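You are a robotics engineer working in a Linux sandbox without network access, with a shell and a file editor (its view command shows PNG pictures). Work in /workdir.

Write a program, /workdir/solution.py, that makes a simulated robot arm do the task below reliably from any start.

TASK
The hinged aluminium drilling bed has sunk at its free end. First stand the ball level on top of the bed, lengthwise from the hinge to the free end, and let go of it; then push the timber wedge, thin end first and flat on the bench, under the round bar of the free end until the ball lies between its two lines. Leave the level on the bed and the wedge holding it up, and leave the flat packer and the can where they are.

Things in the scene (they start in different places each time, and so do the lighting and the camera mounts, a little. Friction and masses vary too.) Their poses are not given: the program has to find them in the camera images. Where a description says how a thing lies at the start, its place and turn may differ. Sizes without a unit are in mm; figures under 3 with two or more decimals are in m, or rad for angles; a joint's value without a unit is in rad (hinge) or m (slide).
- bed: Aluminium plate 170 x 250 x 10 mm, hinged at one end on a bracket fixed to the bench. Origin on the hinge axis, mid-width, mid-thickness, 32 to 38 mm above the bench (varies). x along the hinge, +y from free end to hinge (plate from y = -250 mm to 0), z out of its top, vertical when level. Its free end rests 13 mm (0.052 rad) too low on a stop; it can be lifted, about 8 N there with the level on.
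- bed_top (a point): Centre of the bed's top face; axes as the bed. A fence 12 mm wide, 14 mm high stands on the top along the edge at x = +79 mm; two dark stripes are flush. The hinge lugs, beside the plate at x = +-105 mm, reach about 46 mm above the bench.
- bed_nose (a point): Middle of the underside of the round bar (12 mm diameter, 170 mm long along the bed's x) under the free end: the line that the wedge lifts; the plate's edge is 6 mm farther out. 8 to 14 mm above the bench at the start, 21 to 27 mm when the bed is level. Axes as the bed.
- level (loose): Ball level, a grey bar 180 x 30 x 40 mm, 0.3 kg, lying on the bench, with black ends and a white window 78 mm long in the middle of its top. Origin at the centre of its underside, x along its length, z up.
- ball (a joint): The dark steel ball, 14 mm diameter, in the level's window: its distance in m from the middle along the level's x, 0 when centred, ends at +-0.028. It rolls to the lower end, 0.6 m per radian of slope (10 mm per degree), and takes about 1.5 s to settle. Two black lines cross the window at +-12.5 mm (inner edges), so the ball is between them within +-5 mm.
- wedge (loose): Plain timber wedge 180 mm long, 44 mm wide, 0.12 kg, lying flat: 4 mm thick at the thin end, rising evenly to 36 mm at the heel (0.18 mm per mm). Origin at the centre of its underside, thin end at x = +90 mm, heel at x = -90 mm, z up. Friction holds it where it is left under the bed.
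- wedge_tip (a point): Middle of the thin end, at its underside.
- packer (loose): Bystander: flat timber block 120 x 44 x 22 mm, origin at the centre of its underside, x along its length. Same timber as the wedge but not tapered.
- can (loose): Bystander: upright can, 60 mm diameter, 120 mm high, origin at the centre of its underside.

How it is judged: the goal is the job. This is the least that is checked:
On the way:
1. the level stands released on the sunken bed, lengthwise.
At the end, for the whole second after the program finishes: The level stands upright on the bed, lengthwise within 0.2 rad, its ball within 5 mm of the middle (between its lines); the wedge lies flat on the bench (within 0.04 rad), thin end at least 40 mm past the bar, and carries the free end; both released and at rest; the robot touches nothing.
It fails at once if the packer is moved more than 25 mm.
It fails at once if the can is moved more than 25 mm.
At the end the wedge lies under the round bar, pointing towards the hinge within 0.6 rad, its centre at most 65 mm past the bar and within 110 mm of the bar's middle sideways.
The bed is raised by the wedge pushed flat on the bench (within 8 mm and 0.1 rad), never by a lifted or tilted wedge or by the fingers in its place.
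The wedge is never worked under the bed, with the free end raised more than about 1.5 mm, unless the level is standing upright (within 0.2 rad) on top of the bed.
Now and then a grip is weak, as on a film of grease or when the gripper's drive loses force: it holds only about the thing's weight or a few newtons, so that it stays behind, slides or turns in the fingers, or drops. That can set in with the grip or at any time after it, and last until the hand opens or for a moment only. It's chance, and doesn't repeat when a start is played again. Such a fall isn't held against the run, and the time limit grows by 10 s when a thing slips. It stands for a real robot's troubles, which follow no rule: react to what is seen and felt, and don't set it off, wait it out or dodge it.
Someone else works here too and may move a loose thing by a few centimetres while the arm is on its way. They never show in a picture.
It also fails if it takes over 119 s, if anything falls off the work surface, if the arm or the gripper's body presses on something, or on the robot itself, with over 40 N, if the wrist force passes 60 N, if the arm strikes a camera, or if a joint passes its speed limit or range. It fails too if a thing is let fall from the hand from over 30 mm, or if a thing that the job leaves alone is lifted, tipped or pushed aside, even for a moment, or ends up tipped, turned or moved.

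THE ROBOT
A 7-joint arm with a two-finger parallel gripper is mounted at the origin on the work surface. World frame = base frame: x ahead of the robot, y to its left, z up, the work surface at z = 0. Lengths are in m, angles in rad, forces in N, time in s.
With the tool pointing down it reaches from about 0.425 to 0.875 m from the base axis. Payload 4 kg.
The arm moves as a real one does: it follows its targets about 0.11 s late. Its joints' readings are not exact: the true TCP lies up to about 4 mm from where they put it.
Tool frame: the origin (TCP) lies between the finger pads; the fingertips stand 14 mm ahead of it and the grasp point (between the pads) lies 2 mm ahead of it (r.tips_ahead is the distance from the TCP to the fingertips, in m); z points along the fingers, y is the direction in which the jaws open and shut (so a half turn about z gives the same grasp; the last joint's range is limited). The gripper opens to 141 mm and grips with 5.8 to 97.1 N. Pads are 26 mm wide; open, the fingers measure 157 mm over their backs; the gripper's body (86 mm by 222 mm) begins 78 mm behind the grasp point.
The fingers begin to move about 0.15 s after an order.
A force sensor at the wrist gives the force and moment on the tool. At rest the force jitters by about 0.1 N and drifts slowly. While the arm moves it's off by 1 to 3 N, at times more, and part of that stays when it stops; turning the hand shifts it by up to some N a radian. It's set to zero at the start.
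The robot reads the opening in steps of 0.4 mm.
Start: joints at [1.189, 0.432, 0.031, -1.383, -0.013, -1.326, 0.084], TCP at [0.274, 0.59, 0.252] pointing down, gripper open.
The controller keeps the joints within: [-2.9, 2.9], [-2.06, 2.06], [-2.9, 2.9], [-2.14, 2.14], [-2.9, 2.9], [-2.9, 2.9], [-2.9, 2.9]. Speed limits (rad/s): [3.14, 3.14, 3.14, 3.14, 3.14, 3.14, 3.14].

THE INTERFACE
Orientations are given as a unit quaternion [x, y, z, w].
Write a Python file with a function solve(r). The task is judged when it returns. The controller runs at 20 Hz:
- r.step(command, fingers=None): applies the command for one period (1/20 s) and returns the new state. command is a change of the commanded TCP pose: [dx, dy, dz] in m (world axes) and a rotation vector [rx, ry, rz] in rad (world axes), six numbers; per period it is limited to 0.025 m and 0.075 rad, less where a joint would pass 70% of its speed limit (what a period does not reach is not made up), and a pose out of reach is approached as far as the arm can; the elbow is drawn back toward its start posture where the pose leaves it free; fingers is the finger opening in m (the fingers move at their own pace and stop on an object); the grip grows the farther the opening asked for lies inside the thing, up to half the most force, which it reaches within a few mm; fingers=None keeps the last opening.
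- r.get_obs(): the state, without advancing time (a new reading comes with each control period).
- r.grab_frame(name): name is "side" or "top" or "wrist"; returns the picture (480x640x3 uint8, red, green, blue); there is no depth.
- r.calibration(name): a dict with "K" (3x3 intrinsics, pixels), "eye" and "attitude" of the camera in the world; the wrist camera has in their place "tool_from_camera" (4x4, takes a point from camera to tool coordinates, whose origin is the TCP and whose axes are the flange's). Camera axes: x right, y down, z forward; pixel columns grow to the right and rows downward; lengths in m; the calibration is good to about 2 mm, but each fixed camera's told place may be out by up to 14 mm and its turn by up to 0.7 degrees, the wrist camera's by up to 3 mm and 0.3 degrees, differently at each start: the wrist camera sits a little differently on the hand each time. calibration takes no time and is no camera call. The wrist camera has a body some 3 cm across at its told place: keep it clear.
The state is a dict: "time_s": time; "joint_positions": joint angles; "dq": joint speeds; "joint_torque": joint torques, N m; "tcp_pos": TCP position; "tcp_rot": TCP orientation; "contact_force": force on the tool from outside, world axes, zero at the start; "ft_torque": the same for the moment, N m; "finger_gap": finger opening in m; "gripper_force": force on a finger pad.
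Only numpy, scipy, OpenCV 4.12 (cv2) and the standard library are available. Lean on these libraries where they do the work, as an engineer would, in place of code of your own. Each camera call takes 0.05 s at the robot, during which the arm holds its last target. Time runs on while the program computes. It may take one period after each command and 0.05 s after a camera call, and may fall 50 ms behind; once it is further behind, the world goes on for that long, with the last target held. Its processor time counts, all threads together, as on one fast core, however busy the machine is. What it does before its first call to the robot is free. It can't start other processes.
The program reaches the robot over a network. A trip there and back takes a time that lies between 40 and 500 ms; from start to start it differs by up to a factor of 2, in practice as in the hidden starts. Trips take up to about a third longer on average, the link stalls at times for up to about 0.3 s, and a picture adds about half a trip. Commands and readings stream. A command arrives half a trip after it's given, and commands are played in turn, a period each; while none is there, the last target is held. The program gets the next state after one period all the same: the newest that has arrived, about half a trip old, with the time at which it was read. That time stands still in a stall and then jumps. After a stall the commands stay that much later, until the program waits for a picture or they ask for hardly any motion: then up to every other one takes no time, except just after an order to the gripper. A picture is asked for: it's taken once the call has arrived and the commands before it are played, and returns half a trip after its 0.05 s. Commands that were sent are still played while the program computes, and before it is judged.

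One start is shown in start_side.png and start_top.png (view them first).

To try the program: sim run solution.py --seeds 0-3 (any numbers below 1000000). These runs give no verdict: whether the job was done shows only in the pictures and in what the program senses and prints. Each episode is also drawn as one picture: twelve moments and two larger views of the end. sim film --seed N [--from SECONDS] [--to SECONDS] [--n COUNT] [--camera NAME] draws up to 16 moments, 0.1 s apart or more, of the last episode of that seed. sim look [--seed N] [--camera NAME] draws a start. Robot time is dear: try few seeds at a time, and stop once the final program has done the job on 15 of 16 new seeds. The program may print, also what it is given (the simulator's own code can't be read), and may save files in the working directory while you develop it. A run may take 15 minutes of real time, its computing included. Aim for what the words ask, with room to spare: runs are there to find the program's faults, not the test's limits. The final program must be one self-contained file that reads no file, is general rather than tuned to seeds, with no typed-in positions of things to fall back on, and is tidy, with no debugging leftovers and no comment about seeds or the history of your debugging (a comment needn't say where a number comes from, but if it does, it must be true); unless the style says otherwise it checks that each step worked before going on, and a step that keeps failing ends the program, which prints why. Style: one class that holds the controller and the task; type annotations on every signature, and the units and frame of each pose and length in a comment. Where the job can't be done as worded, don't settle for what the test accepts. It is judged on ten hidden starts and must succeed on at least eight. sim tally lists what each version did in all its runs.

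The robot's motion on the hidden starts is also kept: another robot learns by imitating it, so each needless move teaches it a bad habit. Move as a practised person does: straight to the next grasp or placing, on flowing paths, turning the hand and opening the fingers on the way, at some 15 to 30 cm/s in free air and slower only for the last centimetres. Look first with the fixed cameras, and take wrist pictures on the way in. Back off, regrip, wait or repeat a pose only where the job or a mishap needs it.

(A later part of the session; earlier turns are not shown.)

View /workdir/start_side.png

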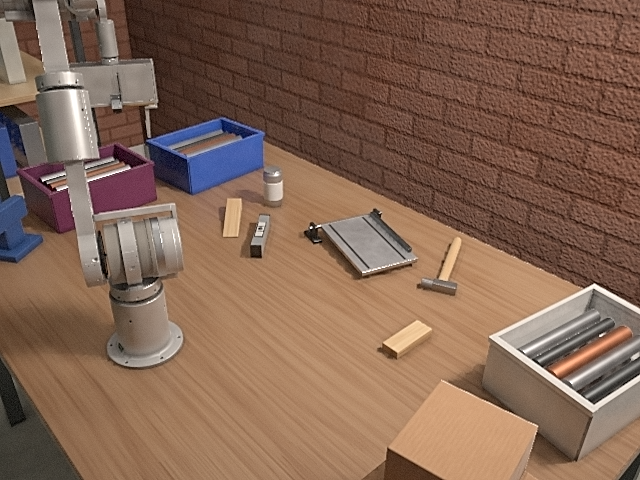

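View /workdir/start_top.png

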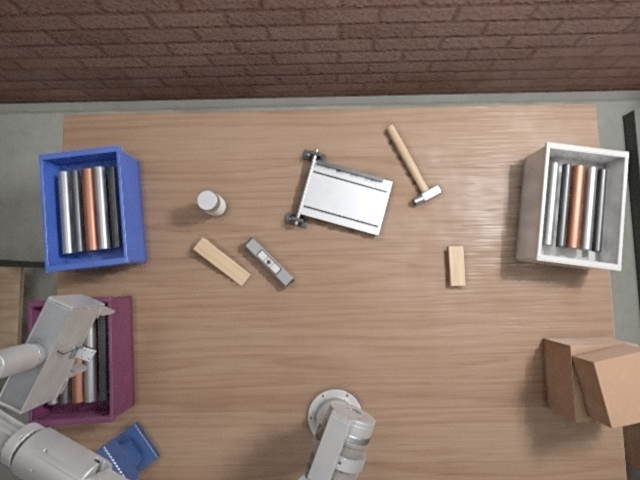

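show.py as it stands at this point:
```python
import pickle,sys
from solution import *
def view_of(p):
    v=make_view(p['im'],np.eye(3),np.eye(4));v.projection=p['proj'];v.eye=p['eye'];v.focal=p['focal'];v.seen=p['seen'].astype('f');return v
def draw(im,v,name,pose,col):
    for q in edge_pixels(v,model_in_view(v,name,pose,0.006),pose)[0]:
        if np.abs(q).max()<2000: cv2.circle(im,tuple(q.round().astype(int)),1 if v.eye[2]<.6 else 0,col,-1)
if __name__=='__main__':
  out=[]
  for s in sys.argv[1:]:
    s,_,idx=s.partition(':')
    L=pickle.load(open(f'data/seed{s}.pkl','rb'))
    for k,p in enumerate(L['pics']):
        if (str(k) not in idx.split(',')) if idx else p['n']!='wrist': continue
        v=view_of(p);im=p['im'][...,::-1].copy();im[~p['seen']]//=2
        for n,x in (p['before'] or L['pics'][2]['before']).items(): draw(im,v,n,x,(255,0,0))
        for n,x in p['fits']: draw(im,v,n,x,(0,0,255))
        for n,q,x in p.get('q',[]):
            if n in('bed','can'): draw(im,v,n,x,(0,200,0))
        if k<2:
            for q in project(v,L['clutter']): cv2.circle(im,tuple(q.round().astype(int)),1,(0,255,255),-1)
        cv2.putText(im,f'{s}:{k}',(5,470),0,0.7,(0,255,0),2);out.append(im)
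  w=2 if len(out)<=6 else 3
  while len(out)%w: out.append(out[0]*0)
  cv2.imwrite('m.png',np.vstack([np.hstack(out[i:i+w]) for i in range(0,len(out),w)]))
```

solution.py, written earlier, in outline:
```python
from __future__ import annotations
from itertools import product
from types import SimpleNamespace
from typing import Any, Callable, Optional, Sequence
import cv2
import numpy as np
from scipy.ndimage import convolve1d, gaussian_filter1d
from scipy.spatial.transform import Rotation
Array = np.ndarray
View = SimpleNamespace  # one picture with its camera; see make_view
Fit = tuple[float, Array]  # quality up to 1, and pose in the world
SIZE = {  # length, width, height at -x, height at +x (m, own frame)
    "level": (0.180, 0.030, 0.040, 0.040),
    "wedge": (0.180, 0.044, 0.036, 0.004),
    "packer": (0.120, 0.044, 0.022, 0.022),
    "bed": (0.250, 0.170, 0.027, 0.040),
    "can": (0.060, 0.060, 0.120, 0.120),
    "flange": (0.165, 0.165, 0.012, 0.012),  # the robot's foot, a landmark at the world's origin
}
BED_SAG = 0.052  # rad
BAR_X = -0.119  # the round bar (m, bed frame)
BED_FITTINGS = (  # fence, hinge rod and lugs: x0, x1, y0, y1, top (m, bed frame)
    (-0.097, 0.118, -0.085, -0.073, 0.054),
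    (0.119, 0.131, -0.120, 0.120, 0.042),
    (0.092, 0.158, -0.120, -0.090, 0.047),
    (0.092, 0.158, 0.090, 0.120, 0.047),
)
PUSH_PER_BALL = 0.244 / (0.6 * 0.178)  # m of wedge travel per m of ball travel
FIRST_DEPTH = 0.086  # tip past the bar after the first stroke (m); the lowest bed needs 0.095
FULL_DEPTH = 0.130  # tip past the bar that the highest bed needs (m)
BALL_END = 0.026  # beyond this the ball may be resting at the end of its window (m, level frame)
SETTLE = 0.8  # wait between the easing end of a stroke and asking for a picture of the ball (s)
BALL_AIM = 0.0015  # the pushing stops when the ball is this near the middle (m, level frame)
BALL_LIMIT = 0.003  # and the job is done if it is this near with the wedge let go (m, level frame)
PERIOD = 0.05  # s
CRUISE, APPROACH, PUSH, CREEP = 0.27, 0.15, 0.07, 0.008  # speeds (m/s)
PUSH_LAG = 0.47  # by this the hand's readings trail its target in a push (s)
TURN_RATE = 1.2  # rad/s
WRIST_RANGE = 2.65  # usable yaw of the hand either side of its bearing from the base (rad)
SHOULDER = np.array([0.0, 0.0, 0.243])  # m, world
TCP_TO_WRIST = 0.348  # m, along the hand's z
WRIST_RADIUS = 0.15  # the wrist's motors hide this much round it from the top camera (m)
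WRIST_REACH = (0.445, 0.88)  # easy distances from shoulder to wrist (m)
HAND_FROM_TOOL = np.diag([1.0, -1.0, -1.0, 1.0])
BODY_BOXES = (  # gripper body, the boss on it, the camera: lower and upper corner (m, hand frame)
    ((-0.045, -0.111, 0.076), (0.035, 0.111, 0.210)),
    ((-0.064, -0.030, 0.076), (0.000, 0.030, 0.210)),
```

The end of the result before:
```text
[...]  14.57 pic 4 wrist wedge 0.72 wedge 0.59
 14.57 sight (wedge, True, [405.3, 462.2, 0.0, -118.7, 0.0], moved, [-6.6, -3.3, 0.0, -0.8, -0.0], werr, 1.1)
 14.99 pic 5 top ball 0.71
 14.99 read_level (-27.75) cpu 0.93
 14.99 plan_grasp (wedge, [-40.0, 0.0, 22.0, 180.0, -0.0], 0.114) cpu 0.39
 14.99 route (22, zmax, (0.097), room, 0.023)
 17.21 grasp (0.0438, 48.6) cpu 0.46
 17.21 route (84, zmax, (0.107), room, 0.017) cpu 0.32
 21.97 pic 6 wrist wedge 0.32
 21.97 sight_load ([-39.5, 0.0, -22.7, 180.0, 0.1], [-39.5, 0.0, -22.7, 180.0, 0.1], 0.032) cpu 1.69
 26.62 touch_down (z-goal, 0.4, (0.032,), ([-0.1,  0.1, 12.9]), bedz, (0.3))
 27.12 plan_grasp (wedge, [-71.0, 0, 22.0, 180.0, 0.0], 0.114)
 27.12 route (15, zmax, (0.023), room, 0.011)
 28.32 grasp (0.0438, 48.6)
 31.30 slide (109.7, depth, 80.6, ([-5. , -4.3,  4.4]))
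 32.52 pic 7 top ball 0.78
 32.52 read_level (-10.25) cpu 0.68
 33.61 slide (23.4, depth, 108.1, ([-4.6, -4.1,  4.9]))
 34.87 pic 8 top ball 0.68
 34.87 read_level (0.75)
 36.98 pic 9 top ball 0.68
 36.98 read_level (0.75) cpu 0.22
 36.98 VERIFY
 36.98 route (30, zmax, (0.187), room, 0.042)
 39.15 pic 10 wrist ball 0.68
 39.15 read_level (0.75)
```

```bash
cd /workdir; python3 show.py 5:4,6,10 14:2,3,12 25:4,6,8; sim film --seed 14 --from 6.4 --to 8.2 --n 12 --camera side;  python3 - <<'E'
import pickle,numpy as np
from solution import *
np.set_printoptions(precision=1,suppress=True,linewidth=200)
L=pickle.load(open('data/seed14.pkl','rb'))
for i,l in enumerate(L['steps']):
    if (6.3<l['time_s']<8) or 14.6<l['time_s']<16.2:
        print(f"{l['time_s']:.2f}",l['phase'],l['cmd'][:3]*1000,l['tcp_pos']*1000,l['contact_force'],l['ft_torque']*10,round(l['finger_gap']*1000,1),round(l['gripper_force'],1))
E
```

View /workdir/m.png

```text
picture: /workdir/pics/part_0_14.png
6.34 grasp [497.6 229.3  26. ] [499.3 225.5  36. ] [-1.1  0.2 -1.2] [ 0.1  0.2 -0. ] 50.0 0.0
6.36 grasp [497.6 229.3  26. ] [499.3 225.5  34.6] [-0.6  0.2 -0.5] [ 0.2  0.2 -0. ] 50.0 0.0
6.41 grasp [497.6 229.3  26. ] [499.2 225.8  31.2] [ 0.5  0.1 -0.6] [-0.   0.2  0. ] 50.0 0.0
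6.48 grasp [497.6 229.3  26. ] [499.  226.5  28.2] [ 0.5  0.8 -0. ] [0.2 0.3 0.1] 46.2 0.0
6.53 grasp [497.6 229.3  26. ] [499.  226.8  27.2] [ 0.6  0.5 -0.3] [0.1 0.2 0. ] 40.0 0.0
6.60 grasp [497.6 229.3  26. ] [499.  227.   26.7] [-1.1 -0.9  0.4] [-0.8  1.8  0.1] 31.2 0.0
6.65 grasp [497.6 229.3  26. ] [499.1 227.1  26.7] [ 0.1 -0.2  1.6] [-0.9  1.6 -0. ] 29.6 48.5
6.70  [497.6 229.3  26.1] [499.1 227.   26.7] [-0.1 -0.1  1.8] [-0.8  1.8  0.1] 29.6 48.5
6.75  [497.6 229.3  26.6] [499.1 227.1  26.7] [-0.1 -0.4  1.6] [-1.6  1.6 -0. ] 29.6 48.5
6.80  [497.6 229.3  28. ] [499.1 227.1  26.7] [ 0.  -0.9  1.5] [-2.3  1.7  0. ] 29.6 48.5
6.85  [497.6 229.3  30.5] [499.2 227.2  26.7] [ 0.  -0.9  1.5] [-2.6  1.2  0.3] 29.6 48.5
6.90  [497.6 229.3  34.6] [499.2 227.2  26.7] [ 0.  -1.   2.3] [-2.8  1.   0.3] 29.6 48.5
6.94  [497.6 229.3  40.3] [499.1 227.2  26.7] [ 0.1 -1.3  3. ] [-3.3  1.   0.1] 29.6 48.5
6.99  [497.6 229.3  47.5] [499.2 227.2  26.7] [ 0.  -1.5  3.1] [-3.8  0.8  0.2] 29.6 48.5
7.05  [497.6 229.3  56. ] [499.2 227.3  26.7] [ 0.2 -1.5  3.1] [-3.7  0.4  0.2] 29.6 48.5
7.10  [497.6 229.2  65.2] [499.1 227.4  26.7] [ 0.5 -1.2  3.2] [-3.6  0.2  0.2] 29.6 48.5
7.13  [497.7 228.9  74.6] [499.2 227.4  26.7] [ 1.1 -1.1  2.2] [-2.7 -1.4 -0. ] 29.6 48.5
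7.18  [497.9 227.9  83.5] [499.  227.5  26.8] [ 0.8 -0.4 -3.1] [-0.8 -0.5 -0.1] 29.6 48.5
7.22  [498.3 225.6  91.4] [497.9 227.5  28. ] [ 1.5  1.2 -3.2] [ 1.3 -1.1  0.1] 30.0 28.4
7.28  [499.1 221.6  97.8] [496.2 227.   31.6] [-0.2 -1.1 -2.8] [-0.   0.1 -0.1] 30.0 17.0
7.33  [500.3 215.6 102.5] [495.4 226.8  37.6] [-0.5  0.4 -1.6] [-0.1 -0.1 -0.4] 30.0 16.0
7.38  [502.  207.4 105.3] [495.5 227.4  45.3] [ 0.3  0.3 -1.6] [-0.1  0.2  0.1] 30.0 15.8
7.40  [504.  197.4 106.6] [495.8 227.7  49.5] [ 1.  -0.8 -1.4] [ 0.1  0.1 -0. ] 30.0 15.8
7.42  [506.3 185.9 106.7] [496.  228.1  53.9] [ 0.5 -0.8 -1.7] [ 0.2 -0.  -0.1] 29.6 15.8
7.47  [508.8 173.5 106. ] [496.4 228.7  63.1] [-0.7  0.5  0.4] [ 0.3  0.1 -0. ] 26.6 0.0
7.59  [510.6 164.2 105.4] [497.2 229.3  83.9] [-0.2  0.5 -0.3] [ 0.1 -0.  -0.1] 24.3 0.0
7.62  [511.9 158.  105.1] [497.3 229.4  88.8] [-0.6  1.2  1.5] [0. 0. 0.] 24.3 0.0
7.67  [512.5 154.9 104.9] [497.9 228.2  93.8] [-0.4  1.3  1.4] [ 0.8  0.2 -0.1] 23.9 0.0
7.72  [512.4 155.1 104.9] [498.3 225.1  96.5] [ 0.4  1.8 -1.2] [1.2 0.4 0. ] 23.9 0.0
7.78  [512.3 155.7 104.9] [499.  220.   99.6] [-1.1  2.3  0.1] [1.7 0.9 0. ] 23.9 0.0
7.83  [511.9 157.4 104.8] [501.6 210.8 103.2] [-0.4  2.3  0.1] [1.1 0.6 0.1] 23.9 0.0
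7.89  [511.2 160.6 104.7] [505.1 199.2 106. ] [-0.8  0.9  1.3] [ 0.8  0.6 -0. ] 23.9 0.0
7.94  [510.1 165.8 104.5] [509.  187.9 107.4] [1.  0.7 0.5] [ 0.2 -0.1  0.1] 23.9 0.0
7.99  [508.5 173.  104.3] [511.6 175.9 107.6] [1.5 1.1 0.7] [-0.3  0.2 -0. ] 23.9 0.0
14.65 grasp [496.7 229.1  26.9] [497.6 228.4  27.6] [ 0.6 -0.4 -0.4] [-2.5 -0.5 -0. ] 29.6 48.4
14.70  [496.7 229.1  27. ] [497.6 228.5  27.6] [ 0.  -0.2  1.1] [-1.9  0.9  0.3] 29.6 48.4
14.73  [496.7 229.1  27.5] [497.6 228.5  27.6] [-0.2 -0.4  1.3] [-2.4  1.3  0.4] 29.6 48.4
14.78  [496.7 229.1  28.9] [497.6 228.5  27.6] [-0.1 -0.3  1.3] [-2.2  1.2  0.5] 29.6 48.4
14.82  [496.7 229.1  31.4] [497.6 228.5  27.6] [-0.1 -0.4  1.4] [-2.5  1.2  0.4] 29.6 48.4
14.88  [496.7 229.1  35.5] [497.6 228.5  27.6] [-0.  -0.4  1.3] [-2.5  1.2  0.7] 29.6 48.4
14.93  [496.7 229.1  41.2] [497.6 228.5  27.6] [-0.1 -0.4  1.4] [-2.3  1.2  0.7] 29.6 48.4
14.97  [496.7 229.1  48.4] [497.6 228.5  27.6] [-0.2 -0.3  1.4] [-2.4  1.4  0.7] 29.6 48.4
15.05  [496.7 229.1  56.8] [497.6 228.5  27.6] [-0.2 -0.5  1.4] [-2.4  1.3  0.8] 29.6 48.4
15.09  [496.7 229.1  66. ] [497.6 228.5  27.6] [-0.  -0.3  1.4] [-2.3  1.3  0.7] 29.6 48.4
15.14  [496.7 228.8  75.4] [497.6 228.5  27.6] [ 0.1 -0.3  1.2] [-2.3  1.5  0.8] 29.6 48.4
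15.19  [496.9 227.8  84.3] [497.5 228.4  27.6] [0.5 0.1 0.6] [-1.6 -0.5  0.1] 29.6 48.4
15.23  [497.4 225.6  92.2] [497.3 228.4  27.9] [ 0.1  0.7 -3.7] [-4.1 -1.1 -0.1] 29.6 48.4
15.28  [498.2 221.7  98.6] [495.6 227.9  30.3] [ 0.3  0.8 -3.8] [-4.7 -1.  -0. ] 29.6 48.4
15.35  [499.4 215.7 103.3] [493.1 226.6  37. ] [-1.2  0.1 -4.5] [-4.5  0.4  0.3] 29.6 48.4
15.38  [501.1 207.6 106.2] [493.5 226.3  41.6] [-1.  -0.2 -4.1] [-4.6 -0.2  0.5] 29.6 48.4
15.41  [503.1 197.6 107.5] [494.2 226.3  45.8] [ 0.3 -0.7 -3.1] [-4.4 -0.9 -0.1] 29.6 48.4
15.46  [505.5 186.2 107.6] [495.6 226.3  54.6] [ 0.2 -0.2 -1.7] [-4.  -1.3 -0.1] 29.6 48.4
15.52  [508.  173.9 106.9] [496.6 226.2  64.5] [ 1.7 -1.1 -1.8] [-4.1 -1.3 -0.1] 29.6 48.4
15.57  [510.6 161.1 105.8] [496.8 225.9  73.3] [-0.  -0.5 -2.3] [-4.  -1.1  0. ] 29.6 48.4
15.65  [513.2 148.3 104.7] [496.6 225.1  87.1] [ 1.   1.3 -2.4] [-4.  -1.   0.1] 29.6 48.4
15.69  [515.8 135.4 103.5] [496.3 224.4  92.9] [-1.5  5.  -2. ] [1.9 0.8 0.1] 29.6 48.4
15.74  [518.5 122.5 102.4] [497.5 219.7  98.6] [-1.6  4.1 -1.7] [-1.3  0.2  0.1] 29.6 48.4
15.79  [521.1 109.7 101.3] [499.9 211.6 102.8] [ 0.3  2.4 -2.5] [-2.7 -0.7  0.1] 29.6 48.4
15.84  [523.7  96.8 100.1] [502.3 201.9 105.3] [ 0.2  1.5 -2.5] [-3.  -0.4 -0. ] 29.6 48.4
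15.88  [526.4  84.   99. ] [504.2 194.6 106.3] [-0.6  1.2 -2.9] [-3.5  0.4  0.2] 29.6 48.4
15.93  [529.   71.1  97.8] [507.7 183.1 107.2] [-0.   0.9 -2.6] [-3.8 -0.6 -0.1] 29.6 48.4
16.00  [531.6  58.2  96.7] [513.  164.7 107.3] [-1.   0.7 -3.3] [-4.2 -0.8 -0.1] 29.6 48.4
16.05  [534.2  45.4  95.5] [516.3 151.8 107.3] [-1.5 -0.6 -1.8] [-4.3 -0.6 -0.1] 29.6 48.4
16.07  [536.9  32.5  94.4] [517.2 147.5 107.3] [-0.8 -0.  -2. ] [-4.5 -0.5 -0.2] 29.6 48.4
16.07  [539.5  19.7  93.2] [517.2 147.5 107.3] [-0.8 -0.  -2. ] [-4.5 -0.5 -0.2] 29.6 48.4
16.07  [542.1   6.8  92.1] [517.2 147.5 107.3] [-0.8 -0.  -2. ] [-4.5 -0.5 -0.2] 29.6 48.4
16.07  [544.8  -6.   90.9] [517.2 147.5 107.3] [-0.8 -0.  -2. ] [-4.5 -0.5 -0.2] 29.6 48.4
```

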